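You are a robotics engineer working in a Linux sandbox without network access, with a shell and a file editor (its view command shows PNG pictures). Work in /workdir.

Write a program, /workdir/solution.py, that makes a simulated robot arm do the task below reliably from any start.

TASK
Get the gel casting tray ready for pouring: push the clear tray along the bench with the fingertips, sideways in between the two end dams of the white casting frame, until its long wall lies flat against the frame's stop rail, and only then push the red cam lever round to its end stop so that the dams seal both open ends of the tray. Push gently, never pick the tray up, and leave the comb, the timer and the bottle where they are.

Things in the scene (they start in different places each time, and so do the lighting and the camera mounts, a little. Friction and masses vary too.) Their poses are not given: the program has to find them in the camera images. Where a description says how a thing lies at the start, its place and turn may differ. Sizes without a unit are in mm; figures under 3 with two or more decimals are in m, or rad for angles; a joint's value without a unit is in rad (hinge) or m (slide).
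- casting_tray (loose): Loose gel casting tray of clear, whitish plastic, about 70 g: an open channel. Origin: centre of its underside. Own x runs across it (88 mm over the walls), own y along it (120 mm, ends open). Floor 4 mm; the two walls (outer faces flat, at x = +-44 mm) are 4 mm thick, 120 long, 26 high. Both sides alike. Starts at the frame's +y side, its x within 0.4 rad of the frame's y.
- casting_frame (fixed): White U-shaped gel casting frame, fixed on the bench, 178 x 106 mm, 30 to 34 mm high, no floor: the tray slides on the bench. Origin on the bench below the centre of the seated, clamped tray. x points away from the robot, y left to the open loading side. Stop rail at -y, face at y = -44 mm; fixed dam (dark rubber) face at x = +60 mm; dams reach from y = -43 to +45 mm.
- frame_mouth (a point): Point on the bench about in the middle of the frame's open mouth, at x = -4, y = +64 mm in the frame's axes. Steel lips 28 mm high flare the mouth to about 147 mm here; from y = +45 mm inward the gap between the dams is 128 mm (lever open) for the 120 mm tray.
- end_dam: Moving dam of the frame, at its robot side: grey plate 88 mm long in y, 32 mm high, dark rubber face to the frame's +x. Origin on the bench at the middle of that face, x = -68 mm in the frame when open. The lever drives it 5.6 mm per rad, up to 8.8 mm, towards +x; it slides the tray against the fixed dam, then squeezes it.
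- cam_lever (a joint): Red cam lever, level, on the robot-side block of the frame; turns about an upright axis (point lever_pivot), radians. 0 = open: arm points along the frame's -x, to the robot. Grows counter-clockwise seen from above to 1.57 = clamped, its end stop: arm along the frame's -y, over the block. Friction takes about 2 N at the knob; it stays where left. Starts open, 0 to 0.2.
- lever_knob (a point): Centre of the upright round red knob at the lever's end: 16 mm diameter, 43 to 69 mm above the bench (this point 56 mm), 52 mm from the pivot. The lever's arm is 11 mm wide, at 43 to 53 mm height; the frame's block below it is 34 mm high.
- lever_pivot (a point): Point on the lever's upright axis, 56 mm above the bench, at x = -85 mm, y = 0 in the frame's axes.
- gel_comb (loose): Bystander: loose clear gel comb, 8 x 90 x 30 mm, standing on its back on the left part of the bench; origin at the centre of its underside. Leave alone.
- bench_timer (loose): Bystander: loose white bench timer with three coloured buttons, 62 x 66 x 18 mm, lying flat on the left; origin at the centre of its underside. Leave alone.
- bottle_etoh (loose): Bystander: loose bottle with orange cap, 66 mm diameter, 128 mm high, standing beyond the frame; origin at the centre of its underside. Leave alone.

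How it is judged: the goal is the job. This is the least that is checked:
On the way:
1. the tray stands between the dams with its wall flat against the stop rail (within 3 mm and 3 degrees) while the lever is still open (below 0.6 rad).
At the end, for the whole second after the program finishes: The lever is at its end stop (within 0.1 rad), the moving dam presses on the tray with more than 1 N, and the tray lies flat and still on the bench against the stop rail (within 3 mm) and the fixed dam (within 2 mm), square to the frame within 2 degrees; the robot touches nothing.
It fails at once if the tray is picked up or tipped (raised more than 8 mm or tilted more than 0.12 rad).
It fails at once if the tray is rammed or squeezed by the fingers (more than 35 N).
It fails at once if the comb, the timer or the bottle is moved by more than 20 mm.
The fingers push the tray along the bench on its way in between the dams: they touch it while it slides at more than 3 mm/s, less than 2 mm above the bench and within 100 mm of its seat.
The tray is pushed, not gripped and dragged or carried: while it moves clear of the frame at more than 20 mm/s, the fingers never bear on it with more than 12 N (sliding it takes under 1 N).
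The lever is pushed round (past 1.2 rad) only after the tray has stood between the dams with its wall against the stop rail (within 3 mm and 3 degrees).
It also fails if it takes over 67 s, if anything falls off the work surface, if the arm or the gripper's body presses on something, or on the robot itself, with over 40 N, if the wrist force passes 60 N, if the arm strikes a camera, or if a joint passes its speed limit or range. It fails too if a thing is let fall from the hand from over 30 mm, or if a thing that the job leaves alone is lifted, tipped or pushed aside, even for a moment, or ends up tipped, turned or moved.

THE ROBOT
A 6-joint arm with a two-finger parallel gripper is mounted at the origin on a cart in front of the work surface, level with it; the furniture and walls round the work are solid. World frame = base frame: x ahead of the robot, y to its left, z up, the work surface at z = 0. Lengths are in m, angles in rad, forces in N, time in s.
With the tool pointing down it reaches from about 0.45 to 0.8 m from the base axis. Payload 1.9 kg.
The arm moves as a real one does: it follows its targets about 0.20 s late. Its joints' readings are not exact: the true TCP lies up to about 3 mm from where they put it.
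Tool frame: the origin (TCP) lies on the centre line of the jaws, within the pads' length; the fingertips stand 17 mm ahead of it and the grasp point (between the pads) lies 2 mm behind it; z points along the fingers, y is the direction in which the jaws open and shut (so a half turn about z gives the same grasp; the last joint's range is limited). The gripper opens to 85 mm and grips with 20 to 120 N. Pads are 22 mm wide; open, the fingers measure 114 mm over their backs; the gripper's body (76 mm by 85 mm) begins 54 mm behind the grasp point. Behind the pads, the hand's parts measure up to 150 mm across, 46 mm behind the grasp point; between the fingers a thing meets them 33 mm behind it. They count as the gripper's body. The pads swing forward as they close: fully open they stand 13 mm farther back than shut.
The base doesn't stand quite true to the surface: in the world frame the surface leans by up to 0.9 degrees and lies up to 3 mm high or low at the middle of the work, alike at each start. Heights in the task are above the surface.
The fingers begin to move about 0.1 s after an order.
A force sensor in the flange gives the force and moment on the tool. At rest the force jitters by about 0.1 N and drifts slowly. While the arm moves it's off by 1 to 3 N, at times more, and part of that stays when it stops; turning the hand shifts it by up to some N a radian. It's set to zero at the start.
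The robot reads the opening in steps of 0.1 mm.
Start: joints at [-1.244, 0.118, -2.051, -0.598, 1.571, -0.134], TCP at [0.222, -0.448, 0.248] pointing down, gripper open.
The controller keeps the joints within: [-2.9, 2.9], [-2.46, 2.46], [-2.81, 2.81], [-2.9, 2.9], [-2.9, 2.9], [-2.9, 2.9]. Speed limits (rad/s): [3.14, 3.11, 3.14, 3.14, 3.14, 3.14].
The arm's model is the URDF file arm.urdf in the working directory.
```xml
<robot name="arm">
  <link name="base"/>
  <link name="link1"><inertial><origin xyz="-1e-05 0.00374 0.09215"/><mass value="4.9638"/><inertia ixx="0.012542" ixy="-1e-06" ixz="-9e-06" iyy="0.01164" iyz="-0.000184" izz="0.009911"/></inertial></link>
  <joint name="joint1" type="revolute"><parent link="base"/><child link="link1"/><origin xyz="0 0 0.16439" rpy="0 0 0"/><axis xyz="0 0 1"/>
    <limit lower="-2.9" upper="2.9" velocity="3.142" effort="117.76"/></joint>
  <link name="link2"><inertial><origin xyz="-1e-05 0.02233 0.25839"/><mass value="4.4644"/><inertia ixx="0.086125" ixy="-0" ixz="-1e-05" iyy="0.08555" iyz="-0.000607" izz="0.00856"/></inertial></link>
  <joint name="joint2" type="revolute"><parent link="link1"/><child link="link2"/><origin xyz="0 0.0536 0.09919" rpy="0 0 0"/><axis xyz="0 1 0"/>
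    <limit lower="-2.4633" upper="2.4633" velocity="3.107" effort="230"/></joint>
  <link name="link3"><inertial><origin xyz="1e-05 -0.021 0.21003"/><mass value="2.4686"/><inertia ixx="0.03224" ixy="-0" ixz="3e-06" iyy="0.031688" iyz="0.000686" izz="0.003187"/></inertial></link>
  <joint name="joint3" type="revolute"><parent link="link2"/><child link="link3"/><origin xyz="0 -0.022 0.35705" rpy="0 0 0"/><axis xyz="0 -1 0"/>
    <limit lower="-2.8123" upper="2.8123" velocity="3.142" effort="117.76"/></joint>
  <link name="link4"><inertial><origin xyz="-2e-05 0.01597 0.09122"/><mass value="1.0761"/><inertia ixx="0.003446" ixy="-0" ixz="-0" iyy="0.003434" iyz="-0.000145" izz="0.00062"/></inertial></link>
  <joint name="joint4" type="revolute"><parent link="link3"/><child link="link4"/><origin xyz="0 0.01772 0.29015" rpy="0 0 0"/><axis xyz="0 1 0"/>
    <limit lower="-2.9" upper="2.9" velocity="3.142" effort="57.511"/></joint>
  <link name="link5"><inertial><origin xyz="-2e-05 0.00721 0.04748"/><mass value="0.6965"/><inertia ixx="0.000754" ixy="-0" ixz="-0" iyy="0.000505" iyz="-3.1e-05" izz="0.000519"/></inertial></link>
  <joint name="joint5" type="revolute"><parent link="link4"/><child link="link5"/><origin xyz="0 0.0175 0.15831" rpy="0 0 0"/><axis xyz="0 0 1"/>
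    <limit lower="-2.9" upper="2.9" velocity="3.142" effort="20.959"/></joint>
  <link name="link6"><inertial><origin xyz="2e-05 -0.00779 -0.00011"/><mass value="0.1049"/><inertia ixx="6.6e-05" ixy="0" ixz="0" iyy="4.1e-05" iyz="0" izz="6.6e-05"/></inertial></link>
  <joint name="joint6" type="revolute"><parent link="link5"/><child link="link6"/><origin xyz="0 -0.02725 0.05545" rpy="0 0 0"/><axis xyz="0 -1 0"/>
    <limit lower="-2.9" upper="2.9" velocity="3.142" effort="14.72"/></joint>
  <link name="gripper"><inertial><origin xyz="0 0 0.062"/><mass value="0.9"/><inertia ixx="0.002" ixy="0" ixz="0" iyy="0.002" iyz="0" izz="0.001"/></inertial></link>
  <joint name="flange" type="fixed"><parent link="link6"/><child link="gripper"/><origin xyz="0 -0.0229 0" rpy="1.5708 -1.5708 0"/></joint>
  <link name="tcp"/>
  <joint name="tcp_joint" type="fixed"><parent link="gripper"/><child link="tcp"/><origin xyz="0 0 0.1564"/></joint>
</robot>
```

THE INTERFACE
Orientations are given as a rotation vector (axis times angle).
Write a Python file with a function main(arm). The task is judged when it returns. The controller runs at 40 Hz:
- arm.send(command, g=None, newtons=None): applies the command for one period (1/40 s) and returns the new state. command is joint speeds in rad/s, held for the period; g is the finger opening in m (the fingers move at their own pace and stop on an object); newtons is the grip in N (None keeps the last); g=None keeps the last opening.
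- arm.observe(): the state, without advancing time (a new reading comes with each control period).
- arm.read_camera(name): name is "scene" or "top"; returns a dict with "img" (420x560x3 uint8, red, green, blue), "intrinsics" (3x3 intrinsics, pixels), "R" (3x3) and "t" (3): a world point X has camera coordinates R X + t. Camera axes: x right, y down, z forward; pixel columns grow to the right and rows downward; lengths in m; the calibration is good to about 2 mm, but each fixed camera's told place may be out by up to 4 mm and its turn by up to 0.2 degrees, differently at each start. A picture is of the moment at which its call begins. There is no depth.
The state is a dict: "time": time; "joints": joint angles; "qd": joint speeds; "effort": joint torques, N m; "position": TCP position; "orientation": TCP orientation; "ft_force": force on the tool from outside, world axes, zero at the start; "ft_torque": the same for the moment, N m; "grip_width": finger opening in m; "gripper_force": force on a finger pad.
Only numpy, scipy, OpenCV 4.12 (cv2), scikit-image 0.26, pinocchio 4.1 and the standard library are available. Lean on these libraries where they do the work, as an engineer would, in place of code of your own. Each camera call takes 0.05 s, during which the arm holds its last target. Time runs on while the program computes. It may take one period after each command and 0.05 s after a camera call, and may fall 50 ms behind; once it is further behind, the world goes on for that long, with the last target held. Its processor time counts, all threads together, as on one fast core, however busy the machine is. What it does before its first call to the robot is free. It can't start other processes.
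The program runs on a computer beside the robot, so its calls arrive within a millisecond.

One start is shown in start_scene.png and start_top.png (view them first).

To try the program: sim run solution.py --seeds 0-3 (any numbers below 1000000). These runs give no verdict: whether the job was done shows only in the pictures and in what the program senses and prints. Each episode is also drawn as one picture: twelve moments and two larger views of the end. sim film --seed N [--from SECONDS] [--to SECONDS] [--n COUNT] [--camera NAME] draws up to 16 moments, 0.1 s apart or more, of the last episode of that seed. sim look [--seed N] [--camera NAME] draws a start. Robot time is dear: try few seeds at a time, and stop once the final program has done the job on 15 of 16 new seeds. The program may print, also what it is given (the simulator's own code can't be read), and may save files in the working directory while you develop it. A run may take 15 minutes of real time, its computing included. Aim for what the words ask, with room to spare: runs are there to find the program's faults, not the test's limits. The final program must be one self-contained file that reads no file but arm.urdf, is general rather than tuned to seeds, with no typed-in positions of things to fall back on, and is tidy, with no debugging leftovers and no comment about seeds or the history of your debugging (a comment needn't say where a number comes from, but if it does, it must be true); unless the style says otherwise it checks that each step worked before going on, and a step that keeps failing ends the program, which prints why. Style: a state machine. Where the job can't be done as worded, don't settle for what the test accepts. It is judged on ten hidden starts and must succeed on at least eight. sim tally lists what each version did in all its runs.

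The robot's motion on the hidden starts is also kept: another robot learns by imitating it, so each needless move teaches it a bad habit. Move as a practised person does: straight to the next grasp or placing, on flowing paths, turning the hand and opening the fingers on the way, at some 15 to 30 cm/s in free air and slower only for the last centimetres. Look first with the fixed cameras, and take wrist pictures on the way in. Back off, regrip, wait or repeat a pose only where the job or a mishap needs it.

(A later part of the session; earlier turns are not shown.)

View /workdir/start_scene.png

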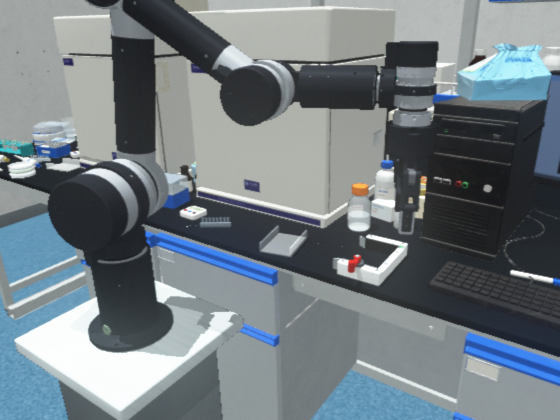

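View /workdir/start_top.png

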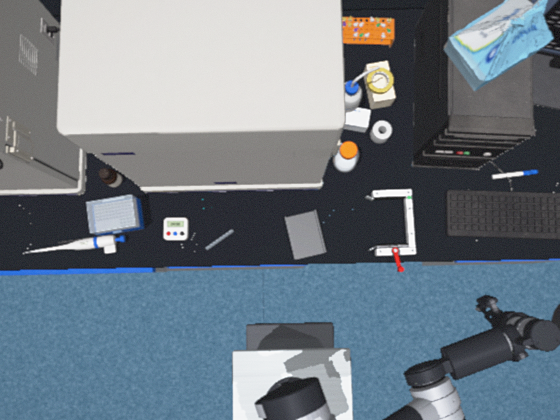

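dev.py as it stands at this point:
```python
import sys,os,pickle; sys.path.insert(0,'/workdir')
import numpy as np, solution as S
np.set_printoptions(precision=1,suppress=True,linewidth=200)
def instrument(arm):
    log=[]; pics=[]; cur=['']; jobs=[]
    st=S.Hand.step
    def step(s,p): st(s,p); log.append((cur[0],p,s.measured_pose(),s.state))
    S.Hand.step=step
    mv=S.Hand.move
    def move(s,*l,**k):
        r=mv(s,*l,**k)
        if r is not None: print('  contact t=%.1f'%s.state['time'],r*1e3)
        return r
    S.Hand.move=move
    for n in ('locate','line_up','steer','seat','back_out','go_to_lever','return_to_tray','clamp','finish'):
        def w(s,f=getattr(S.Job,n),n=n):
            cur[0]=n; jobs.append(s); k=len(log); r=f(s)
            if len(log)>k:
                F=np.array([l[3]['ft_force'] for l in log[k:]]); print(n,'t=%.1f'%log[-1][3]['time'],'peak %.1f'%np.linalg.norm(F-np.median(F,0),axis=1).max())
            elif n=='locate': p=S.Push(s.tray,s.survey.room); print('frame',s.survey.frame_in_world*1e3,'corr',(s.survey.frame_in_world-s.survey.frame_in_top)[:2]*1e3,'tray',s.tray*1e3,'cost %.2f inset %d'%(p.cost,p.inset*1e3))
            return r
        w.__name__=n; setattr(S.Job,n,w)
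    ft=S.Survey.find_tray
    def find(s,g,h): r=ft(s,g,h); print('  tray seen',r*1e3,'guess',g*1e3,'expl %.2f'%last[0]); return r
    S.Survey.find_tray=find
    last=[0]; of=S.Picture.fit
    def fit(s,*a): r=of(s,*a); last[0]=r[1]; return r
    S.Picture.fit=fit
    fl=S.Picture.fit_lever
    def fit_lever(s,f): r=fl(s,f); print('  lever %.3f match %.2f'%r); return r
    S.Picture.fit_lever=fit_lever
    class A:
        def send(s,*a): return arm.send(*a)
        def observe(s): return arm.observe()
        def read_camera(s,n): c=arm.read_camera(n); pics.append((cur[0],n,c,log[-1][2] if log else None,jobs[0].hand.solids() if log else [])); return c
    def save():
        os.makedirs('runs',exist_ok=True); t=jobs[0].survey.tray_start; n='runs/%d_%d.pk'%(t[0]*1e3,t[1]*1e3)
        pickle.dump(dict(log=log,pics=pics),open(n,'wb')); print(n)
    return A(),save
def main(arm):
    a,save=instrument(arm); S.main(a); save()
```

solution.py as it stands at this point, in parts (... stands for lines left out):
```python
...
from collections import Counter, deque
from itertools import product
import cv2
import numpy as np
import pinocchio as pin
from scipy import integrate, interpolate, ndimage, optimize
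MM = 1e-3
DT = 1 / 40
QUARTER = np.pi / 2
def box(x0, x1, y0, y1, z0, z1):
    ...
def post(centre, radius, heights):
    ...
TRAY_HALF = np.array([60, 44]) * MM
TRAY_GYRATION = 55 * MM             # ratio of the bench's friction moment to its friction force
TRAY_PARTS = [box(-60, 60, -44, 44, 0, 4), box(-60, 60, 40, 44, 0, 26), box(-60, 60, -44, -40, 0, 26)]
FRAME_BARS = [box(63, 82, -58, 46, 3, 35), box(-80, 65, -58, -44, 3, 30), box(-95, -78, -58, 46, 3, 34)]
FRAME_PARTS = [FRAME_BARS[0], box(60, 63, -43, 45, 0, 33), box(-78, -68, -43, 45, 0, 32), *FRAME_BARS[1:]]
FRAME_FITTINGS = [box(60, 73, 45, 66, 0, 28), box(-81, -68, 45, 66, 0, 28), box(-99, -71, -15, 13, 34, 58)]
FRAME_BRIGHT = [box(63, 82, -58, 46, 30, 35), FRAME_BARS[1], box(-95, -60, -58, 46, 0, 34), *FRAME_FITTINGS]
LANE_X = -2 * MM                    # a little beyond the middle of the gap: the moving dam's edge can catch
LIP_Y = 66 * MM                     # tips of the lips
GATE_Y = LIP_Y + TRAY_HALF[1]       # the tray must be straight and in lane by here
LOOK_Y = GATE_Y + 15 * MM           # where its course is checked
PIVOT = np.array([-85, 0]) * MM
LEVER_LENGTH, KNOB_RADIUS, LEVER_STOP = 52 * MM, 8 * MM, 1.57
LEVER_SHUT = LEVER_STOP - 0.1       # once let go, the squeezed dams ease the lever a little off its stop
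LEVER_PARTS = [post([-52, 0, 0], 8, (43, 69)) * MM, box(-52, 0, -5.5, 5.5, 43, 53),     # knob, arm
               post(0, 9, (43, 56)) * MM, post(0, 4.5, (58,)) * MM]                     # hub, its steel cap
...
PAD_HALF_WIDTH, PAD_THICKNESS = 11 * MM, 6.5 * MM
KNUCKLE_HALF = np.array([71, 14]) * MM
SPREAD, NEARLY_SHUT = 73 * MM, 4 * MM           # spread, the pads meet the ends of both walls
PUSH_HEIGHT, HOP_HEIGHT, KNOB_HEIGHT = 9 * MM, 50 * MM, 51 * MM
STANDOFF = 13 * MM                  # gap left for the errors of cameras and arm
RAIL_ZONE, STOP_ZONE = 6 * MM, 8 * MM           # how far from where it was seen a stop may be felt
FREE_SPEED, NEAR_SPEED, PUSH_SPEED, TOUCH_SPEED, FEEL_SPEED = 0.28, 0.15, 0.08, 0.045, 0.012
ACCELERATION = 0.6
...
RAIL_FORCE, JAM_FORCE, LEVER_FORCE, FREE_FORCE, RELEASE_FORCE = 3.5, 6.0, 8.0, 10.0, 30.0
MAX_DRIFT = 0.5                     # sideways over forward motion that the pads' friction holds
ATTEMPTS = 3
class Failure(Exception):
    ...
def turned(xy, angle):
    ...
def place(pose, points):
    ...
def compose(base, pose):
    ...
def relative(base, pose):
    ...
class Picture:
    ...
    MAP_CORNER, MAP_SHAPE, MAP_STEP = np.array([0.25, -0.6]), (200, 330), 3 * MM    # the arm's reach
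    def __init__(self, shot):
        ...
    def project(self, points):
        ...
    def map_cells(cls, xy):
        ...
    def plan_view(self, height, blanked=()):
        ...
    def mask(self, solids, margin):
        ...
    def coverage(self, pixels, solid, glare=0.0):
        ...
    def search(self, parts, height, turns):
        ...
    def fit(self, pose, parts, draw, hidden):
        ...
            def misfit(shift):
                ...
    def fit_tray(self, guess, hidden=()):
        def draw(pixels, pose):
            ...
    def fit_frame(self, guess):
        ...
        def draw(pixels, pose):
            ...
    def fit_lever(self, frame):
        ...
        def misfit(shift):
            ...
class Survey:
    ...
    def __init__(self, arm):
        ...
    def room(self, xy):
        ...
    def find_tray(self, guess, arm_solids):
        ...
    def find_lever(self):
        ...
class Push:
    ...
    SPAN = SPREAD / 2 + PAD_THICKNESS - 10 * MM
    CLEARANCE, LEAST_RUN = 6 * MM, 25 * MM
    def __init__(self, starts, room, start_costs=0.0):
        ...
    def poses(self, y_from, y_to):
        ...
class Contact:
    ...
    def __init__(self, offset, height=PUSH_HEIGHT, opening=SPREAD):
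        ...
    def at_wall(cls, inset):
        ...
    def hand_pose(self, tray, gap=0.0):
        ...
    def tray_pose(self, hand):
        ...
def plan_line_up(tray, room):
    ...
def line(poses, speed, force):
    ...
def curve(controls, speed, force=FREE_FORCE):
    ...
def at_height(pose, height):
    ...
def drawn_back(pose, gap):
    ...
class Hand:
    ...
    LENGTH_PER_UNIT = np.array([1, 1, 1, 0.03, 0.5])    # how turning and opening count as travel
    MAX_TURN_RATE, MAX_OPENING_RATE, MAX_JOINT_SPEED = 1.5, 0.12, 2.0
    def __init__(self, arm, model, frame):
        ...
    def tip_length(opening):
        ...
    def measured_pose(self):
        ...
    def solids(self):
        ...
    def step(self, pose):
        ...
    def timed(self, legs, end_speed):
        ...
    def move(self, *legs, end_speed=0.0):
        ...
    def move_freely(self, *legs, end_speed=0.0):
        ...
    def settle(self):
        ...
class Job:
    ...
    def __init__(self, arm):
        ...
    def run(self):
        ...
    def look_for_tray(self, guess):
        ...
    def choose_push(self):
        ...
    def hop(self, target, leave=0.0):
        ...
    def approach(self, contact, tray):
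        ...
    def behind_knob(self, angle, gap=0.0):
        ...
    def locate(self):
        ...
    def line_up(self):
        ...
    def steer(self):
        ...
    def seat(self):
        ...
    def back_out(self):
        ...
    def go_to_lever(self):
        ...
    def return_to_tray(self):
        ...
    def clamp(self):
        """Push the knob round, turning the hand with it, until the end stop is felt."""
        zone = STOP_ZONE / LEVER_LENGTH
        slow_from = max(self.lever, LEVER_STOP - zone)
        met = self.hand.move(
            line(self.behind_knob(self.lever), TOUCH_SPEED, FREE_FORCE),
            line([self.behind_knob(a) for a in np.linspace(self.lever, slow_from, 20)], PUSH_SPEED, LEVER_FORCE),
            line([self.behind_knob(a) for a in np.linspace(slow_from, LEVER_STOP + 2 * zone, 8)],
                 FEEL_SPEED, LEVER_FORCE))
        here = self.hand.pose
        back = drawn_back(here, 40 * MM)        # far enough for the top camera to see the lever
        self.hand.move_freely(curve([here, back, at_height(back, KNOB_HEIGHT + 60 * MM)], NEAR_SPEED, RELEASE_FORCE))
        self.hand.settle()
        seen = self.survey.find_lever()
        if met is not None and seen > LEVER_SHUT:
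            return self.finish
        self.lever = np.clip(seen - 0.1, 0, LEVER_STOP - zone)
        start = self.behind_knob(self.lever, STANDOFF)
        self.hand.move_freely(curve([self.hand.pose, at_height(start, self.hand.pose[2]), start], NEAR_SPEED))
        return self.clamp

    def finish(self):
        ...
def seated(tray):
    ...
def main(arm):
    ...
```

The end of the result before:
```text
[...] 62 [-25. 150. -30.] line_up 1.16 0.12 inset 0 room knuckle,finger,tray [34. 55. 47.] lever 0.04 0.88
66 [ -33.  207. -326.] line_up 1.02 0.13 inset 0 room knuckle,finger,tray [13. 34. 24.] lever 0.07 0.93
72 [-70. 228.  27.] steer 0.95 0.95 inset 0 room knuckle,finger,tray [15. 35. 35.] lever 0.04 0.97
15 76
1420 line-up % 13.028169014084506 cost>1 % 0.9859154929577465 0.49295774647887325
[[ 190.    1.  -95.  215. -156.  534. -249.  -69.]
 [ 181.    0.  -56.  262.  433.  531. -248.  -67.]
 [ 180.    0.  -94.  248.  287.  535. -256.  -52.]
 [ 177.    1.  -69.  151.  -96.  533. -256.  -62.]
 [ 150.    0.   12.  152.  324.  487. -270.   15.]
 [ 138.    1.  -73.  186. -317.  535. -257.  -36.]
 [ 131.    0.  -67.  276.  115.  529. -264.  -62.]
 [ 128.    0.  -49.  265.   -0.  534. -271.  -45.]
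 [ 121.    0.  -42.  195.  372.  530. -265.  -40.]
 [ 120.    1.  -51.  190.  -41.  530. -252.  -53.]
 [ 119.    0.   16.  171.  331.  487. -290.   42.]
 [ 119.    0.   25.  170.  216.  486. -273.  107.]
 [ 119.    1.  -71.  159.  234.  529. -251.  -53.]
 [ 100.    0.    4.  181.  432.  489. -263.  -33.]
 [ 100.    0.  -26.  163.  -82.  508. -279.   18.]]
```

```bash
cd /workdir; sed -i 's/        self.hand.move_freely(curve(\[self.hand.pose, at_height(start, self.hand.pose\[2\]), start\], NEAR_SPEED))/        above = at_height(start, self.hand.pose[2])\n        self.hand.move_freely(curve([self.hand.pose, above, above, start], NEAR_SPEED))/' solution.py; cat solution.py
```

```bash
cd /workdir; cat > st_f.py <<'E'
import sys; sys.path.insert(0,'/workdir')
from dev import *
def main(arm):
    a,save=instrument(arm); seat=S.Job.seat; clamp=S.Job.clamp; steer=S.Job.steer; n=[0,0,0]
    def s1(j):      # stop short of the rail once
        n[0]+=1
        if n[0]>1: return seat(j)
        j.contact.offset[1]+=.011; r=seat(j); j.contact.offset[1]-=.011; return r
    def s2(j):      # false trigger on the lever once
        n[1]+=1; S.LEVER_FORCE=1.5 if n[1]==1 else 8.; return clamp(j)
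    def s3(j):      # wrong idea of the tray's place once
        n[2]+=1
        if n[2]==1: j.tray=j.tray+[.017,0,0]
        return steer(j)
    s1.__name__='seat';s2.__name__='clamp';s3.__name__='steer'; S.Job.seat=s1; S.Job.clamp=s2; S.Job.steer=s3; S.main(a); save()
E
sim run st_f.py --seeds 4
```

```text
"""Push the gel casting tray into its frame, then clamp it with the cam lever.

States:  locate -> [line_up] -> steer -> seat -> go_to_lever -> clamp -> finish
         A tray that catches in the mouth goes from seat to back_out, and is steered in again.

The tray is pushed with the sides of two spread fingertips. While the push stays within the
fingers' friction cone and span, the tray moves as if fixed to the hand and can be steered.

A pose is (x, y, turn). Unless a name says otherwise it is in the frame's axes; the tray's pose
is zero when it is seated. A hand pose is (x, y, fingertip height, turn, finger opening).
"""
from collections import Counter, deque
from itertools import product

import cv2
import numpy as np
import pinocchio as pin
from scipy import integrate, interpolate, ndimage, optimize

MM = 1e-3
DT = 1 / 40
QUARTER = np.pi / 2


def box(x0, x1, y0, y1, z0, z1):
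    """The corners, in m, of a box whose bounds are given in mm."""
    return np.array(list(product((x0, x1), (y0, y1), (z0, z1)))) * MM


def post(centre, radius, heights):
    """Points round the rims of an upright cylinder."""
    rim = radius * np.exp(1j * np.arange(12) * np.pi / 6)
    return np.vstack([np.c_[rim.real, rim.imag, np.full(12, z)] for z in heights]) + centre


# Things. The solid parts are listed from back to front, as the cameras see them.
TRAY_HALF = np.array([60, 44]) * MM
TRAY_GYRATION = 55 * MM             # ratio of the bench's friction moment to its friction force
TRAY_PARTS = [box(-60, 60, -44, 44, 0, 4), box(-60, 60, 40, 44, 0, 26), box(-60, 60, -44, -40, 0, 26)]
FRAME_BARS = [box(63, 82, -58, 46, 3, 35), box(-80, 65, -58, -44, 3, 30), box(-95, -78, -58, 46, 3, 34)]
FRAME_PARTS = [FRAME_BARS[0], box(60, 63, -43, 45, 0, 33), box(-78, -68, -43, 45, 0, 32), *FRAME_BARS[1:]]
FRAME_FITTINGS = [box(60, 73, 45, 66, 0, 28), box(-81, -68, 45, 66, 0, 28), box(-99, -71, -15, 13, 34, 58)]
FRAME_BRIGHT = [box(63, 82, -58, 46, 30, 35), FRAME_BARS[1], box(-95, -60, -58, 46, 0, 34), *FRAME_FITTINGS]
LANE_X = -2 * MM                    # a little beyond the middle of the gap: the moving dam's edge can catch
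LIP_Y = 66 * MM                     # tips of the lips
GATE_Y = LIP_Y + TRAY_HALF[1]       # the tray must be straight and in lane by here
LOOK_Y = GATE_Y + 15 * MM           # where its course is checked
PIVOT = np.array([-85, 0]) * MM
LEVER_LENGTH, KNOB_RADIUS, LEVER_STOP = 52 * MM, 8 * MM, 1.57
LEVER_SHUT = LEVER_STOP - 0.1       # once let go, the squeezed dams ease the lever a little off its stop
LEVER_PARTS = [post([-52, 0, 0], 8, (43, 69)) * MM, box(-52, 0, -5.5, 5.5, 43, 53),     # knob, arm
               post(0, 9, (43, 56)) * MM, post(0, 4.5, (58,)) * MM]                     # hub, its steel cap

# Hand.
PAD_HALF_WIDTH, PAD_THICKNESS = 11 * MM, 6.5 * MM
KNUCKLE_HALF = np.array([71, 14]) * MM
SPREAD, NEARLY_SHUT = 73 * MM, 4 * MM           # spread, the pads meet the ends of both walls
PUSH_HEIGHT, HOP_HEIGHT, KNOB_HEIGHT = 9 * MM, 50 * MM, 51 * MM
STANDOFF = 13 * MM                  # gap left for the errors of cameras and arm
RAIL_ZONE, STOP_ZONE = 6 * MM, 8 * MM           # how far from where it was seen a stop may be felt
FREE_SPEED, NEAR_SPEED, PUSH_SPEED, TOUCH_SPEED, FEEL_SPEED = 0.28, 0.15, 0.08, 0.045, 0.012
ACCELERATION = 0.6
# Rises in force that end a move.
RAIL_FORCE, JAM_FORCE, LEVER_FORCE, FREE_FORCE, RELEASE_FORCE = 3.5, 6.0, 8.0, 10.0, 30.0
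MAX_DRIFT = 0.5                     # sideways over forward motion that the pads' friction holds
ATTEMPTS = 3


class Failure(Exception):
    """The job cannot go on."""


def turned(xy, angle):
    """Points turned about the origin; points and angles broadcast."""
    xy = np.asarray(xy, float)
    z = (xy[..., 0] + 1j * xy[..., 1]) * np.exp(1j * np.asarray(angle))
    return np.stack([z.real, z.imag], -1)


def place(pose, points):
    """Points (x, y, ...) given in the axes of a thing, in the axes in which it has this pose."""
    points = np.array(points, float)
    points[..., :2] = turned(points[..., :2], pose[2]) + pose[:2]
    return points


def compose(base, pose):
    return np.r_[place(base, pose[:2]), base[2] + pose[2]]


def relative(base, pose):
    return np.r_[turned(pose[:2] - base[:2], -base[2]), pose[2] - base[2]]


# ---------------------------------------------------------------------------------------------
# Vision

class Picture:
    """One calibrated picture. Poses and points are in world axes."""

    MAP_CORNER, MAP_SHAPE, MAP_STEP = np.array([0.25, -0.6]), (200, 330), 3 * MM    # the arm's reach

    def __init__(self, shot):
        self.rgb = shot["img"].astype(np.float32)
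        self.K, self.R, self.t = (np.asarray(shot[key]) for key in ("intrinsics", "R", "t"))
        self.eye = -self.R.T @ self.t

    def project(self, points):
        p = (points @ self.R.T + self.t) @ self.K.T
        return p[..., :2] / p[..., 2:]

    @classmethod
    def map_cells(cls, xy):
        return (xy - cls.MAP_CORNER) / cls.MAP_STEP

    def plan_view(self, height, blanked=()):
        """Whiteness of the level plane at this height; rows run along x, columns along y."""
        xy = self.MAP_CORNER + np.moveaxis(np.indices(self.MAP_SHAPE), 0, -1) * self.MAP_STEP
        uv = self.project(np.dstack([xy, np.full(self.MAP_SHAPE, height)])).astype(np.float32)
        return cv2.remap(self.rgb.min(2) * ~self.mask(blanked, 2), uv, None, cv2.INTER_LINEAR)

    def mask(self, solids, margin):
        """The pixels that convex solids cover, grown by a margin in pixels."""
        mask = np.zeros(self.rgb.shape[:2], np.uint8)
        for solid in solids:
            cv2.fillConvexPoly(mask, cv2.convexHull(np.rint(self.project(solid)).astype(np.int32)), 1)
        return cv2.dilate(mask, np.ones((2 * margin + 1,) * 2, np.uint8)) > 0

    def coverage(self, pixels, solid, glare=0.0):
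        """How much of each pixel a convex solid covers, blurred, and grown by its glare in pixels."""
        uv = self.project(solid)
        outline = uv[cv2.convexHull(uv.astype(np.float32), returnPoints=False)[:, 0]]
        inward = turned(np.roll(outline, -1, 0) - outline, QUARTER)
        inward /= np.linalg.norm(inward, axis=1, keepdims=True)
        depth = inward @ pixels.T - np.sum(inward * outline, 1, keepdims=True)
        return 0.5 + 0.5 * np.tanh((depth.min(0) + glare) / 0.75)

    def search(self, parts, height, turns):
        """Rough pose and match (at most 1) of a bright thing on the dark bench."""
        view = self.plan_view(height)
        half = int(max(np.hypot(*part[:, :2].T).max() for part in parts) / self.MAP_STEP) + 5
        found = []
        for turn in turns:
            shape = np.zeros((2 * half + 1,) * 2, np.uint8)
            for part in parts:
                cells = half + turned(part[:, :2], turn)[:, ::-1] / self.MAP_STEP
                cv2.fillConvexPoly(shape, cv2.convexHull(np.rint(16 * cells).astype(np.int32)), 255, shift=4)
            surround = cv2.dilate(shape, np.ones((9, 9), np.uint8))
            match = cv2.matchTemplate(view, shape.astype(np.float32), cv2.TM_CCOEFF_NORMED, mask=surround)
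            _, best, _, (column, row) = cv2.minMaxLoc(np.nan_to_num(match, posinf=0, neginf=0))
            found.append((best, *(self.MAP_CORNER + np.add((row, column), half) * self.MAP_STEP), turn))
        match, *pose = max(found)
        return np.array(pose), match

    def fit(self, pose, parts, draw, hidden):
        """Pose at which a drawing of the thing best explains the picture, and the share explained.

        draw(pixels, pose) gives layers, whose brightnesses are fitted along with the pose."""
        coloured = cv2.dilate(cv2.absdiff(self.rgb[..., 0], self.rgb[..., 1]), np.ones((3, 3))) > 45
        usable = ~(coloured | self.mask(hidden, 1))
        unit = np.array([MM, MM, 0.01])
        for _ in range(2):
            rows, columns = np.nonzero(self.mask([place(pose, part) for part in parts], 3) & usable)
            if len(rows) < 100:
                return pose, 0.0
            pixels, grey = np.c_[columns, rows].astype(float), self.rgb[rows, columns].mean(1)

            def misfit(shift):
                layers = np.array(draw(pixels, pose + shift * unit))
                shades, _ = optimize.nnls(layers.T, grey)
                return np.r_[shades @ layers - grey, 3 * shift]

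            result = optimize.least_squares(misfit, np.zeros(3), method="lm", ftol=1e-3, max_nfev=40)
            pose = pose + result.x * unit
        return pose, 1 - result.fun.var() / grey.var()

    def fit_tray(self, guess, hidden=()):
        def draw(pixels, pose):
            floor, *walls = (self.coverage(pixels, place(pose, part)) for part in TRAY_PARTS)
            rims = [self.coverage(pixels, place(pose, wall[1::2])) for wall in TRAY_PARTS[1:]]
            outline = floor + 0.7 * sum(walls) * (1 - floor)        # a wall is fainter than the floor
            return [np.ones_like(floor), outline, *rims]

        return self.fit(guess, TRAY_PARTS, draw, hidden)

    def fit_frame(self, guess):
        solids = []
        for part in FRAME_PARTS:
            low, high = part.min(0), part.max(0)
            facing_y = high[1] if relative(guess, self.eye)[1] > high[1] else low[1]
            glare = 0.5 if any(part is bar for bar in FRAME_BARS) else 0.0      # the white tops overexpose
            solids += [(part, 0.0), (part[part[:, 1] == facing_y], 0.0), (part[part[:, 2] == high[2]], glare)]

        def draw(pixels, pose):
            layers = np.ones((len(solids) + 1, len(pixels)))
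            for i, (solid, glare) in enumerate(solids, 1):
                layers[i] = self.coverage(pixels, place(pose, solid), glare)
                layers[:i] *= 1 - layers[i]
            return layers

        return self.fit(guess, FRAME_PARTS, draw, [place(guess, part) for part in FRAME_FITTINGS])

    def fit_lever(self, frame):
        """Angle of the red lever on a frame with this pose, and the share of the redness explained."""
        swept = place(frame, box(-150, -70, -65, 15, 43, 69))
        rows, columns = np.nonzero(self.mask([swept], 2))
        pixels, redness = np.c_[columns, rows], self.rgb[rows, columns] @ [1, -0.5, -0.5]
        redness = redness.clip(0)

        def misfit(shift):
            lever = compose(frame, np.r_[PIVOT + shift[:2] * MM, shift[2]])
            knob, arm, hub, cap = (self.coverage(pixels, place(lever, part)) for part in LEVER_PARTS)
            layers = np.array([knob, np.maximum(arm, hub) * (1 - knob) * (1 - cap)])
            return optimize.nnls(layers.T, redness)[0] @ layers - redness

        rough = min(([0, 0, angle] for angle in np.arange(0, LEVER_STOP + 0.1, 0.1)),
                    key=lambda shift: np.linalg.norm(misfit(np.array(shift))))
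        result = optimize.least_squares(misfit, rough, method="lm", ftol=1e-4, max_nfev=60)
        return result.x[2], 1 - result.fun.var() / (redness.var() + 1e-9)


class Survey:
    """What the fixed cameras tell of the bench.

    The top camera gives the layout, and follows tray and lever. The scene camera helps to place
    the layout in the world."""

    def __init__(self, arm):
        self.arm = arm
        top, scene = Picture(arm.read_camera("top")), Picture(arm.read_camera("scene"))

        frame, match = top.search(FRAME_BARS, 32 * MM, np.arange(-0.4, 0.41, 0.1))
        frame, explained = top.fit_frame(frame)
        if match < 0.65 or explained < 0.8:
            raise Failure("the casting frame is not to be seen")
        tray, match = top.search(TRAY_PARTS, 4 * MM, frame[2] + np.arange(-0.6, 0.61, 0.15))
        tray, explained = top.fit_tray(tray)
        self.tray_start = relative(frame, tray)
        if match < 0.75 or explained < 0.8 or self.tray_start[1] < GATE_Y:
            raise Failure("the tray is not to be seen in front of the frame's mouth")

        # Signed distance from the dark, free bench to whatever else stands on it.
        tray_solids = [place(tray, part) for part in TRAY_PARTS]
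        frame_solids = [place(frame, part) for part in FRAME_PARTS + FRAME_FITTINGS]
        bench = np.median(top.rgb.min(2)[top.mask(tray_solids, 6) & ~top.mask(tray_solids, 2)])
        taken = ndimage.binary_opening(top.plan_view(0, tray_solids + frame_solids) > bench + 45, np.ones((3, 3)))
        self.room_map = ndimage.distance_transform_edt(~taken) - ndimage.distance_transform_edt(taken)
        self.frame_in_top = frame

        # The cameras disagree by some mm. Across the scene camera's line of sight they are
        # equally good, so there the difference is split.
        frame_in_scene, explained = scene.fit_frame(frame)
        if explained < 0.7:
            raise Failure("the scene camera does not see the frame")
        across = turned(frame[:2] - scene.eye[:2], QUARTER)
        across /= np.linalg.norm(across)
        self.frame_in_world = frame + np.r_[across * ((frame_in_scene - frame)[:2] @ across) / 2, 0]

    def room(self, xy):
        """Distance from points to the nearest thing on the bench other than tray and frame."""
        cells = Picture.map_cells(place(self.frame_in_top, xy))
        return ndimage.map_coordinates(self.room_map, np.moveaxis(cells, -1, 0), order=1) * Picture.MAP_STEP

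    def find_tray(self, guess, arm_solids):
        frame = self.frame_in_top
        hidden = [place(frame, part) for part in FRAME_BRIGHT] + arm_solids
        tray, explained = Picture(self.arm.read_camera("top")).fit_tray(compose(frame, guess), hidden)
        if explained < 0.8:
            raise Failure("the tray is not to be seen where it was pushed")
        return relative(frame, tray)

    def find_lever(self):
        angle, explained = Picture(self.arm.read_camera("top")).fit_lever(self.frame_in_top)
        if explained < 0.6:
            raise Failure("the lever is not to be seen")
        return angle


# ---------------------------------------------------------------------------------------------
# Planning the pushes

class Push:
    """The easiest push on the tray's long wall from any of some starts into the frame's lane.

    path: tray poses. inset: how far the hand keeps to the robot's side of the wall's middle, with
    the far finger drawn in, where it would come too near to something. cost: up to 1, the tray
    follows the hand with a margin and nothing is touched."""

    SPAN = SPREAD / 2 + PAD_THICKNESS - 10 * MM
    CLEARANCE, LEAST_RUN = 6 * MM, 25 * MM

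    def __init__(self, starts, room, start_costs=0.0):
        starts = np.atleast_2d(starts)
        bulges, insets = np.linspace(-0.3, 0.3, 21), np.array([0, 5, 10, 15]) * MM
        u = np.linspace(0, 1, 11)

        # Paths, by start and bulge: the turn fades out while the tray drifts evenly into the lane.
        x0, y0, turn0 = starts.T[:, :, None, None]
        run = np.maximum(y0 - GATE_Y, self.LEAST_RUN)
        turn = turn0 * (1 - u) + bulges[:, None] * 4 * u * (1 - u)
        x = x0 + run * integrate.cumulative_trapezoid(np.tan(turn), u, initial=0)
< truncated lines 302-370 >
...  """Legs through hand poses, each with its top speed and the rise in force that stops it."""
    poses = np.atleast_2d(poses)
    return np.c_[poses, np.tile([speed, force], (len(poses), 1))]


def curve(controls, speed, force=FREE_FORCE):
    """Legs in free air along the Bezier curve of these control poses."""
    bezier = interpolate.BPoly(np.array(controls)[:, None], [0, 1])
    return line(bezier(np.linspace(0, 1, 41)[1:]), speed, force)


def at_height(pose, height):
    return np.r_[pose[:2], height, pose[3:]]


def drawn_back(pose, gap):
    """A hand pose moved against the direction in which the fingers push."""
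    return pose - np.r_[turned([gap, 0], pose[3]), 0, 0, 0]


class Hand:
    """The gripper, pointing down, moved in the frame's axes."""

    LENGTH_PER_UNIT = np.array([1, 1, 1, 0.03, 0.5])    # how turning and opening count as travel
    MAX_TURN_RATE, MAX_OPENING_RATE, MAX_JOINT_SPEED = 1.5, 0.12, 2.0

    def __init__(self, arm, model, frame):
        self.arm, self.frame = arm, frame
        self.model, self.data, self.tcp = model, model.createData(), model.getFrameId("tcp")
        self.state = arm.observe()
        self.joints = np.array(self.state["joints"])
        self.pose, self.speed = self.measured_pose(), 0.0       # of the target
        self.forces = deque([self.state["ft_force"]], maxlen=13)    # their median is the sensor's zero

    @staticmethod
    def tip_length(opening):
        return (17 - 13 * (opening / (85 * MM)) ** 2) * MM

    def measured_pose(self):
        x, y, z = self.state["position"]
        axes = pin.exp3(np.asarray(self.state["orientation"]))
        x, y, turn = relative(self.frame, np.array([x, y, np.arctan2(axes[1, 0], axes[0, 0])]))
        opening = np.clip(self.state["grip_width"], 0, 85 * MM)
        return np.array([x, y, z - self.tip_length(opening), turn, opening])

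    def solids(self):
        """Convex hulls, in world axes, round the parts of the arm that hang over the bench."""
        pin.forwardKinematics(self.model, self.data, np.asarray(self.state["joints"]))
        forearm = [self.data.oMi[joint].translation for joint in (4, 6)]
        tcp = np.asarray(self.state["position"])
        fingers = place(np.r_[tcp[:2], self.frame[2] + self.measured_pose()[3]], box(-15, 15, -75, 75, 0, 110))
        return [fingers + [0, 0, tcp[2]],
                np.vstack([post(tcp, 0.04, (0.06,)), post(tcp, 0.03, (0.27,))]),
                np.vstack([post(point, 0.036, (0, 0.04)) for point in forearm])]

    def step(self, pose):
        x, y, turn = compose(self.frame, pose[[0, 1, 3]])
        position = np.array([x, y, pose[2] + self.tip_length(pose[4])])
        axes = pin.rpy.rpyToMatrix(np.pi, 0, turn)
        joints = self.joints.copy()
        for _ in range(3):
            jacobian = pin.computeFrameJacobian(self.model, self.data, joints, self.tcp, pin.LOCAL_WORLD_ALIGNED)
            now = pin.updateFramePlacement(self.model, self.data, self.tcp)
            joints += np.linalg.solve(jacobian, np.r_[position - now.translation, pin.log3(axes @ now.rotation.T)])
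        if np.any(np.abs(joints) > self.model.upperPositionLimit - 0.03):
            raise Failure("the next pose is out of the arm's reach")
        speeds = (joints - self.joints) / DT
        speeds /= max(1, np.abs(speeds).max() / self.MAX_JOINT_SPEED)
        self.state = self.arm.send(speeds, pose[4])
        self.joints += speeds * DT
        self.pose = pose

    def timed(self, legs, end_speed):
        """Poses and force limits, one per period, of one flowing move along the legs."""
        rows = np.vstack([np.r_[self.pose, self.speed, legs[0][0, 6]], *legs])
        steps = np.abs(np.diff(rows[:, :5], axis=0))
        lengths = np.linalg.norm(steps * self.LENGTH_PER_UNIT, axis=1) + 1e-9
        durations = np.max([lengths / rows[1:, 5], steps[:, 3] / self.MAX_TURN_RATE,
                            steps[:, 4] / self.MAX_OPENING_RATE], 0)
        rows[1:, 5] = lengths / durations
        knots = np.r_[0, np.cumsum(lengths)]
        way = np.linspace(0, knots[-1], 1000)
        squared = rows[np.searchsorted(knots, way), 5] ** 2
        squared[-1] = end_speed ** 2
        gain = 2 * ACCELERATION * way
        speed = np.sqrt(np.minimum(np.minimum.accumulate(squared - gain) + gain,
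                                   np.minimum.accumulate((squared + gain)[::-1])[::-1] - gain).clip(1e-8))
        times = np.r_[0, np.cumsum(2 * np.diff(way) / (speed[1:] + speed[:-1]))]
        way = np.interp(np.arange(DT, times[-1] + (DT if end_speed else 4 * DT), DT), times, way)
        poses = np.column_stack([np.interp(way, knots, column) for column in rows[:, :5].T])
        return ndimage.gaussian_filter1d(poses, 2, axis=0, mode="nearest"), rows[np.searchsorted(knots, way), 6]

    def move(self, *legs, end_speed=0.0):
        """Follow the legs. If something resists, ease off and return the pose at which it did."""
        first = np.median(self.forces, 0)
        for pose, limit in zip(*self.timed(legs, end_speed)):
            self.step(pose)
            force = np.asarray(self.state["ft_force"])
            rise = force - np.median(self.forces, 0)
            if np.linalg.norm(rise) > limit or np.linalg.norm(force - first) > 3 * limit:
                # The arm lags: its target has to come back, or it would press on.
                met = np.r_[self.measured_pose()[:4], pose[4]]
                ease = np.r_[turned(rise[:2], -self.frame[2]), rise[2], 0, 0] * 1.5 * MM / np.linalg.norm(rise)
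                for _ in range(2):
                    self.step(met + ease)
                self.speed = 0.0
                return met
            self.forces.append(force)
        self.speed = end_speed
        return None

    def move_freely(self, *legs, end_speed=0.0):
        if self.move(*legs, end_speed=end_speed) is not None:
            self.settle()
            raise Failure("the hand met something in its way")

    def settle(self):
        for _ in range(8):
            self.step(self.pose)


# ---------------------------------------------------------------------------------------------
# The job

class Job:
    """The state machine. Each state does one step, checks it and returns the next state."""

    def __init__(self, arm):
        self.arm = arm
        self.model = pin.buildModelFromUrdf("arm.urdf")
        self.survey = self.hand = None
        self.tray = None            # the tray's pose, as last seen
        self.contact = None         # how the hand stands against the tray's wall
        self.lever = 0.0            # the lever stands at this angle or a little beyond
        self.pivot = PIVOT          # where the hand finds the lever's axis

    def run(self):
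        state, visits = self.locate, Counter()
        while state:
            visits[state] += 1
            if visits[state] > ATTEMPTS:
                raise Failure(f"{state.__name__} did not work in {ATTEMPTS} attempts")
            state = state()

    def look_for_tray(self, guess):
        self.tray = self.survey.find_tray(guess, self.hand.solids())

    def choose_push(self):
        """Steer the tray in from where it stands, unless that is hard and lining it up would help."""
        cost = Push(self.tray, self.survey.room).cost
        if cost > 1 and plan_line_up(self.tray, self.survey.room)[1].cost < cost - 0.2:
            return self.line_up
        return self.steer

    def hop(self, target, leave=0.0):
        """Legs up and over the tray to above a hand pose, first drawing the fingers back."""
        here, above = self.hand.pose, at_height(target, HOP_HEIGHT)
        back = drawn_back(here, leave)
        clear = at_height(back, max(here[2], 35 * MM))
        return np.vstack([
            curve([here, back, back, clear], NEAR_SPEED, RELEASE_FORCE),
            curve([clear, at_height(back, 1.4 * HOP_HEIGHT), at_height(target, 1.3 * HOP_HEIGHT), above], FREE_SPEED)])

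    def approach(self, contact, tray):
        """Legs that bring the fingertips down beside the tray and up to it."""
        here, beside = self.hand.pose, contact.hand_pose(tray, STANDOFF)
        above = at_height(beside, HOP_HEIGHT)
        if here[2] > 3 * HOP_HEIGHT:
            way = curve([here, (2 * here + beside) / 3, at_height(beside, 2.5 * HOP_HEIGHT), above], FREE_SPEED)
        elif np.linalg.norm((beside - here)[:2]) > STANDOFF or abs(beside[3] - here[3]) > 0.2:
            way = self.hop(beside)
        else:
            way = line(at_height(beside, 35 * MM), NEAR_SPEED, FREE_FORCE)
        return np.vstack([way, line(beside, PUSH_SPEED, FREE_FORCE),
                          line(contact.hand_pose(tray), TOUCH_SPEED, FREE_FORCE)])

    def behind_knob(self, angle, gap=0.0):
        xy = self.pivot + turned([-LEVER_LENGTH, KNOB_RADIUS + PAD_HALF_WIDTH + gap], angle)
        return np.r_[xy, KNOB_HEIGHT, angle - QUARTER, NEARLY_SHUT]

    def locate(self):
        self.survey = Survey(self.arm)
        self.hand = Hand(self.arm, self.model, self.survey.frame_in_world)
        self.tray = self.survey.tray_start
        return self.choose_push()

    def line_up(self):
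        """Push the tray lengthwise, by the ends of its walls, towards the frame's lane."""
        path, push = plan_line_up(self.tray, self.survey.room)
        at_end = Contact([-TRAY_HALF[0] - PAD_HALF_WIDTH, 0, 0])
        self.hand.move_freely(self.approach(at_end, self.tray),
                              line([at_end.hand_pose(tray) for tray in path[1:]], PUSH_SPEED, FREE_FORCE))
        self.hand.move_freely(self.hop(Contact.at_wall(push.inset).hand_pose(path[-1], STANDOFF), STANDOFF),
                              end_speed=PUSH_SPEED)
        self.look_for_tray(path[-1])
        return self.choose_push()

    def steer(self):
        """Push the tray by its wall up to the mouth, and see how it then stands to the hand."""
        push = Push(self.tray, self.survey.room)
        self.contact = contact = Contact.at_wall(push.inset)
        path = push.poses(self.tray[1], min(self.tray[1] - 22 * MM, LOOK_Y))
        self.hand.move_freely(self.approach(contact, self.tray),
                              line([contact.hand_pose(tray) for tray in path], PUSH_SPEED, FREE_FORCE),
                              end_speed=TOUCH_SPEED)
        hand = self.hand.measured_pose()
        self.look_for_tray(contact.tray_pose(hand))
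        offset = relative(self.tray, hand[[0, 1, 3]])
        if np.any(np.abs(offset - contact.offset) > [15 * MM, 10 * MM, 0.08]):
            self.hand.move_freely(self.hop(contact.hand_pose(self.tray, STANDOFF), STANDOFF))
            self.look_for_tray(contact.tray_pose(hand))
            return self.choose_push()
        contact.offset = offset
        return self.seat

    def seat(self):
        """Push on, through the mouth and between the dams, until the stop rail is felt."""
        tray = self.contact.tray_pose(self.hand.pose)
        push = Push(tray, self.survey.room)
        legs, y = [], tray[1]
        for end, speed, force in ((GATE_Y - 28 * MM, TOUCH_SPEED, JAM_FORCE), (RAIL_ZONE, PUSH_SPEED, JAM_FORCE),
                                  (-RAIL_ZONE, FEEL_SPEED, RAIL_FORCE)):
            if y > end:
                legs.append(line([self.contact.hand_pose(pose) for pose in push.poses(y, end)], speed, force))
                y = end
        met = self.hand.move(*legs)
        self.tray = self.contact.tray_pose(self.hand.pose if met is None else met)
        if self.tray[1] > 2 * RAIL_ZONE:
            return self.back_out
        if met is not None:
            self.pivot = PIVOT + [0, met[1] - TRAY_HALF[1] - PAD_HALF_WIDTH]
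        return self.go_to_lever

    def back_out(self):
        """Free a tray that has caught: push it out of the mouth by the inside of its wall."""
        inside = Contact([0, TRAY_HALF[1] - 4 * MM - PAD_HALF_WIDTH, -QUARTER], 14 * MM)
        self.hand.move_freely(self.hop(inside.hand_pose(self.tray, -STANDOFF), STANDOFF / 2))
        self.look_for_tray(self.tray)
        out = np.array([self.tray[0], LOOK_Y + 25 * MM, self.tray[2]])
        self.hand.move_freely(line(inside.hand_pose(self.tray, -STANDOFF), PUSH_SPEED, FREE_FORCE),
                              line(inside.hand_pose(out), TOUCH_SPEED, FREE_FORCE))
        self.hand.move_freely(self.hop(Contact.at_wall(0).hand_pose(out, STANDOFF), -STANDOFF / 2))
        self.look_for_tray(out)
        return self.choose_push()

    def go_to_lever(self):
        """Move behind the knob; from there the whole tray is in view, to check that it is seated."""
        here, start = self.hand.pose, self.behind_knob(0, STANDOFF)
        back = drawn_back(here, STANDOFF)
        clear = at_height(back, 40 * MM)
        self.hand.move_freely(
            curve([here, back, clear], NEAR_SPEED, RELEASE_FORCE),
            curve([clear, at_height(back, 60 * MM), self.behind_knob(0, 55 * MM), start], FREE_SPEED),
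            end_speed=TOUCH_SPEED)
        self.look_for_tray(self.tray)
        return self.clamp if seated(self.tray) else self.return_to_tray

    def return_to_tray(self):
        """Put the fingertips back on a tray that has stopped short of the rail."""
        self.hand.move_freely(self.approach(self.contact, self.tray + [0, RAIL_ZONE, 0]))
        return self.seat

    def clamp(self):
        """Push the knob round, turning the hand with it, until the end stop is felt."""
        zone = STOP_ZONE / LEVER_LENGTH
        slow_from = max(self.lever, LEVER_STOP - zone)
        met = self.hand.move(
            line(self.behind_knob(self.lever), TOUCH_SPEED, FREE_FORCE),
            line([self.behind_knob(a) for a in np.linspace(self.lever, slow_from, 20)], PUSH_SPEED, LEVER_FORCE),
            line([self.behind_knob(a) for a in np.linspace(slow_from, LEVER_STOP + 2 * zone, 8)],
                 FEEL_SPEED, LEVER_FORCE))
        here = self.hand.pose
        back = drawn_back(here, 40 * MM)        # far enough for the top camera to see the lever
        self.hand.move_freely(curve([here, back, at_height(back, KNOB_HEIGHT + 60 * MM)], NEAR_SPEED, RELEASE_FORCE))
        self.hand.settle()
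        seen = self.survey.find_lever()
        if met is not None and seen > LEVER_SHUT:
            return self.finish
        self.lever = np.clip(seen - 0.1, 0, LEVER_STOP - zone)
        start = self.behind_knob(self.lever, STANDOFF)
        above = at_height(start, self.hand.pose[2])
        self.hand.move_freely(curve([self.hand.pose, above, above, start], NEAR_SPEED))
        return self.clamp

    def finish(self):
        self.look_for_tray(np.zeros(3))
        if not seated(self.tray):
            raise Failure("the lever is shut but the tray does not lie against the stop rail")
        print("done: the tray is seated and clamped")


def seated(tray):
    return -4 * MM < tray[1] < 2 * MM and abs(tray[2]) < np.radians(2)


def main(arm):
    try:
        Job(arm).run()
    except Failure as failure:
        print("stopped:", failure)
```

```text
seed 4: ran (21.81 s, 0.33 s of it while the program computed)
  peaks (forces smoothed over 0.04 s; joint_speed as a share of its limit): {'wrist_N': 12.34, 'joint_speed': 0.55}
  printed:
    frame [ 491.3 -257.8   44.8] corr [ 0.2 -0.4] tray [-12.  238.3  45.7] cost 0.09 inset 0
      tray seen [-18.1 136.7  -3.7] guess [  0.6 138.7  10.2] expl 0.97
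      tray seen [-18.9 127.7  -7.9] guess [  0.6 138.7  10.2] expl 0.96
    steer t=6.0 peak 2.9
      tray seen [ -4.9 125.5 -90.4] guess [  1.1 126.9 -77.9] expl 0.97
    line_up t=10.0 peak 4.0
      tray seen [ -4.1 114.  -68.8] guess [ -2.5 116.2 -52.6] expl 0.96
    steer t=11.2 peak 1.4
    seat t=13.5 peak 1.4
      tray seen [-2.4  5.7 -4.5] guess [-2. -6.  0.] expl 0.92
    go_to_lever t=14.7 peak 2.6
    return_to_tray t=16.5 peak 1.6
      contact t=17.5 [   -1.2    56.3     9.4 -1556.3    73. ]
    seat t=17.5 peak 12.2
      tray seen [-2.7 -0.9  4.6] guess [-1.8 -1.  -1.6] expl 0.97
    go_to_lever t=18.7 peak 12.7
      contact t=19.4 [ -137.8    15.4    52.3 -1458.3     4. ]
      lever 0.212 match 0.43
    stopped: the lever is not to be seen
    runs/-11_238.pk
seed 4 drawn, picture: /workdir/pics/film_36_4.png
1 run
```

```bash
cd /workdir; python3 - <<'E'
s=open('solution.py').read()
def sub(a,b):
    global s
    assert s.count(a)==1,a
    s=s.replace(a,b)
def between(a,b,new):
    global s
    i=s.index(a); j=s.index(b,i) if b else len(s); s=s[:i]+new+s[j:]
between("States:  locate","The tray is pushed with",'''States:  locate -> [line_up] -> steer -> seat -> go_to_lever -> clamp -> release -> finish
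Mishaps: a tray caught in the mouth is backed out and steered in again; a tray short of the rail,
or a lever short of its stop, is pushed again.

''')
sub("""            self.look_for_tray(contact.tray_pose(hand))
            return self.choose_push()""","""            self.look_for_tray(self.tray)
            return self.choose_push()""")
sub("""        self.hand.move_freely(self.approach(self.contact, self.tray + [0""","""        self.contact = Contact.at_wall(0)
        self.hand.move_freely(self.approach(self.contact, self.tray + [0""")
between("    def clamp(self):","def seated",'''    def clamp(self):
        """Push the knob round, turning the hand with it, until the end stop is felt."""
        slow_from = max(self.lever, LEVER_STOP - STOP_ZONE)
        self.hand.move(
            line(self.behind_knob(self.lever), TOUCH_SPEED, FREE_FORCE),
            line([self.behind_knob(a) for a in np.linspace(self.lever, slow_from, 20)], PUSH_SPEED, LEVER_FORCE),
            line([self.behind_knob(a) for a in np.linspace(slow_from, LEVER_STOP + 2 * STOP_ZONE, 8)],
                 FEEL_SPEED, LEVER_FORCE))
        self.lever = self.hand.pose[3] + QUARTER
        return self.release if self.lever > LEVER_STOP - 1.5 * STOP_ZONE else self.clamp

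    def release(self):
        """Take the hand away, far enough for the top camera to see whether the lever stays shut."""
        here = self.hand.pose
        back = drawn_back(here, 40 * MM)
        self.hand.move_freely(curve([here, back, at_height(back, KNOB_HEIGHT + 60 * MM)], NEAR_SPEED, RELEASE_FORCE))
        self.hand.settle()
        self.lever = self.survey.find_lever()
        if self.lever > LEVER_SHUT:
            return self.finish
        self.lever -= STOP_ZONE
        start = self.behind_knob(self.lever, STANDOFF)
        above = at_height(start, self.hand.pose[2])
        self.hand.move_freely(curve([self.hand.pose, above, above, start], NEAR_SPEED))
        return self.clamp

    def finish(self):
        self.look_for_tray(np.zeros(3))
        x, y, turn = self.tray
        if not seated(self.tray) or x < -2 * MM:
            raise Failure("the lever is shut but the tray does not lie against the stop rail and the fixed dam")
        print(f"done: lever at {self.lever:.3f} rad, tray seen at x {x / MM:.1f} mm, y {y / MM:.1f} mm, "
              f"{np.degrees(turn):.1f} degrees from its seat")


''')
sub("""RAIL_ZONE, STOP_ZONE = 6 * MM, 8 * MM           # how far from where it was seen a stop may be felt
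""","""RAIL_ZONE, STOP_ZONE = 6 * MM, 0.15             # the hand feels its way this near the rail, the end stop
""")
sub("# the lever stands at this angle or a little beyond","# the lever's angle, as far as it is known")
sub("if a else" if False else "MAP_STEP = np.array([0.25, -0.6]), (200, 330), 3 * MM    # the arm's reach","MAP_STEP = np.array([0.25, -0.6]), (200, 330), 3 * MM    # the area searched")
sub("# ratio of the bench's friction moment to its friction force","# the bench's friction moment on the tray over its friction force")
sub("FRAME_BRIGHT = [","# What could be mistaken for the tray, with the moving dam at any point of its travel.\nFRAME_BRIGHT = [")
sub("MAX_DRIFT = 0.5                     # sideways over forward motion that the pads' friction holds","MAX_DRIFT = 0.5                     # the most sideways per forward motion asked of the pads' friction")
sub("from there the whole tray is in view, to check","from there the tray's outer wall is in view, to check")
open('solution.py','w').write(s)
s=open('dev.py').read().replace("'clamp','finish'","'clamp','release','finish'"); open('dev.py','w').write(s)
E
cat > st_f.py <<'E'
import sys; sys.path.insert(0,'/workdir')
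from dev import *
def main(arm):
    a,save=instrument(arm); clamp=S.Job.clamp; n=[0]
    def s2(j):      # false trigger on the lever, then a push that ends short
        n[0]+=1; S.LEVER_FORCE=1.5 if n[0]==1 else 8.
        if n[0]==2:
            j.hand.move(S.line([j.behind_knob(a) for a in np.linspace(j.lever,1.4,20)],.08,8)); return j.release
        return clamp(j)
    s2.__name__='clamp'; S.Job.clamp=s2; S.main(a); save()
E
sim run st_f.py --seeds 4; sim run dev.py --seeds 5,7,8; awk 'length>120' solution.py
```

```text
seed 4: ran (18.13 s, 0.33 s of it while the program computed)
  peaks (forces smoothed over 0.04 s; joint_speed as a share of its limit): {'wrist_N': 19.03, 'joint_speed': 0.41}
  printed:
    frame [ 491.3 -257.8   44.8] corr [ 0.2 -0.4] tray [-12.  238.3  45.7] cost 0.09 inset 0
      tray seen [ -5.1 135.1  14.3] guess [ -2.9 137.1  28.7] expl 0.97
    steer t=5.2 peak 2.9
      contact t=8.0 [   -0.3    56.4     9.4 -1556.     73. ]
    seat t=8.0 peak 11.7
      tray seen [-2.2 -0.9  3.1] guess [-1.6 -0.5  0.5] expl 0.97
    go_to_lever t=9.1 peak 11.7
      contact t=9.9 [ -138.5    10.8    52.6 -1383.8     4. ]
    clamp t=9.9 peak 2.4
      lever 1.209 match 0.93
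    release t=13.1 peak 3.2
      contact t=15.7 [-96.  -54.4  51.3 169.4   4. ]
    clamp t=15.7 peak 15.2
      lever 1.484 match 0.91
    release t=16.7 peak 19.4
      tray seen [ 0.7 -0.9  1.2] guess [0. 0. 0.] expl 0.97
    done: lever at 1.484 rad, tray seen at x 0.7 mm, y -0.9 mm, 0.1 degrees from its seat
    runs/-11_238.pk
seed 4 drawn, picture: /workdir/pics/film_37_4.png
1 run
seed 5: ran (13.77 s, 0.33 s of it while the program computed)
  peaks (forces smoothed over 0.04 s; joint_speed as a share of its limit): {'wrist_N': 20.84, 'joint_speed': 0.43}
  printed:
    frame [ 487.4 -259.3   -2.8] corr [ 0. -0.] tray [ -12.5  176.3 -316.7] cost 0.89 inset 0
      tray seen [ -11.4  137.1 -156.2] guess [  -7.3  139.1 -138.2] expl 0.97
    steer t=4.2 peak 3.2
      contact t=7.0 [    1.1    57.1     9.3 -1552.3    73. ]
    seat t=7.0 peak 13.3
      tray seen [-2.3 -0.8  0.3] guess [-1.6 -0.5  0.4] expl 0.95
    go_to_lever t=8.2 peak 13.2
      contact t=11.3 [-99.7 -52.7  51.3 102.    4. ]
    clamp t=11.3 peak 18.9
      lever 1.500 match 0.90
    release t=12.4 peak 20.6
      tray seen [ 1.1 -0.9  2.6] guess [0. 0. 0.] expl 0.96
    done: lever at 1.500 rad, tray seen at x 1.1 mm, y -0.9 mm, 0.1 degrees from its seat
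    runs/-12_176.pk
seed 7: ran (15.15 s, 0.38 s of it while the program computed)
  peaks (forces smoothed over 0.04 s; joint_speed as a share of its limit): {'wrist_N': 22.36, 'joint_speed': 0.43}
  printed:
    frame [ 510.7 -290.9   -9.9] corr [-0.2  0.5] tray [-34.8 298.1 296.8] cost 0.11 inset 0
      tray seen [ -4.6 136.4  37. ] guess [ -3.  138.8  45.6] expl 0.95
    steer t=6.1 peak 2.6
      contact t=8.9 [   -0.4    56.6     9.4 -1561.7    73. ]
    seat t=8.9 peak 11.0
      tray seen [-1.3 -0.7 -1.1] guess [-1.6 -0.7  0.5] expl 0.92
    go_to_lever t=10.1 peak 11.5
      contact t=12.7 [-104.6  -52.7   52.4    7.6    4. ]
    clamp t=12.7 peak 21.8
      lever 1.484 match 0.92
    release t=13.8 peak 23.7
      tray seen [ 1.3 -0.8 -1.8] guess [0. 0. 0.] expl 0.92
    done: lever at 1.484 rad, tray seen at x 1.3 mm, y -0.8 mm, -0.1 degrees from its seat
    runs/-34_298.pk
seed 8: ran (13.78 s, 0.36 s of it while the program computed)
  peaks (forces smoothed over 0.04 s; joint_speed as a share of its limit): {'wrist_N': 19.0, 'joint_speed': 0.42}
  printed:
    frame [ 493.9 -274.9  111.4] corr [ 0.1 -0.2] tray [   3.2  186.5 -148.9] cost 0.19 inset 0
      tray seen [ -1.9 133.  -66.3] guess [  0.1 136.7 -54.3] expl 0.96
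    steer t=4.4 peak 2.7
      contact t=7.1 [   -0.5    58.5     9.4 -1558.6    73. ]
    seat t=7.1 peak 12.9
      tray seen [-1.9 -1.   3.4] guess [-1.6 -0.3  0.3] expl 0.97
    go_to_lever t=8.3 peak 13.0
      contact t=11.3 [-100.4  -51.1   51.4   90.1    4. ]
    clamp t=11.3 peak 13.6
      lever 1.484 match 0.91
    release t=12.4 peak 19.4
      tray seen [ 1.1 -1.  -0.2] guess [0. 0. 0.] expl 0.97
    done: lever at 1.484 rad, tray seen at x 1.1 mm, y -1.0 mm, -0.0 degrees from its seat
    runs/3_186.pk
seed 5 drawn, picture: /workdir/pics/film_40_5.png
seed 7 drawn, picture: /workdir/pics/film_40_7.png
seed 8 drawn, picture: /workdir/pics/film_40_8.png
3 run
```

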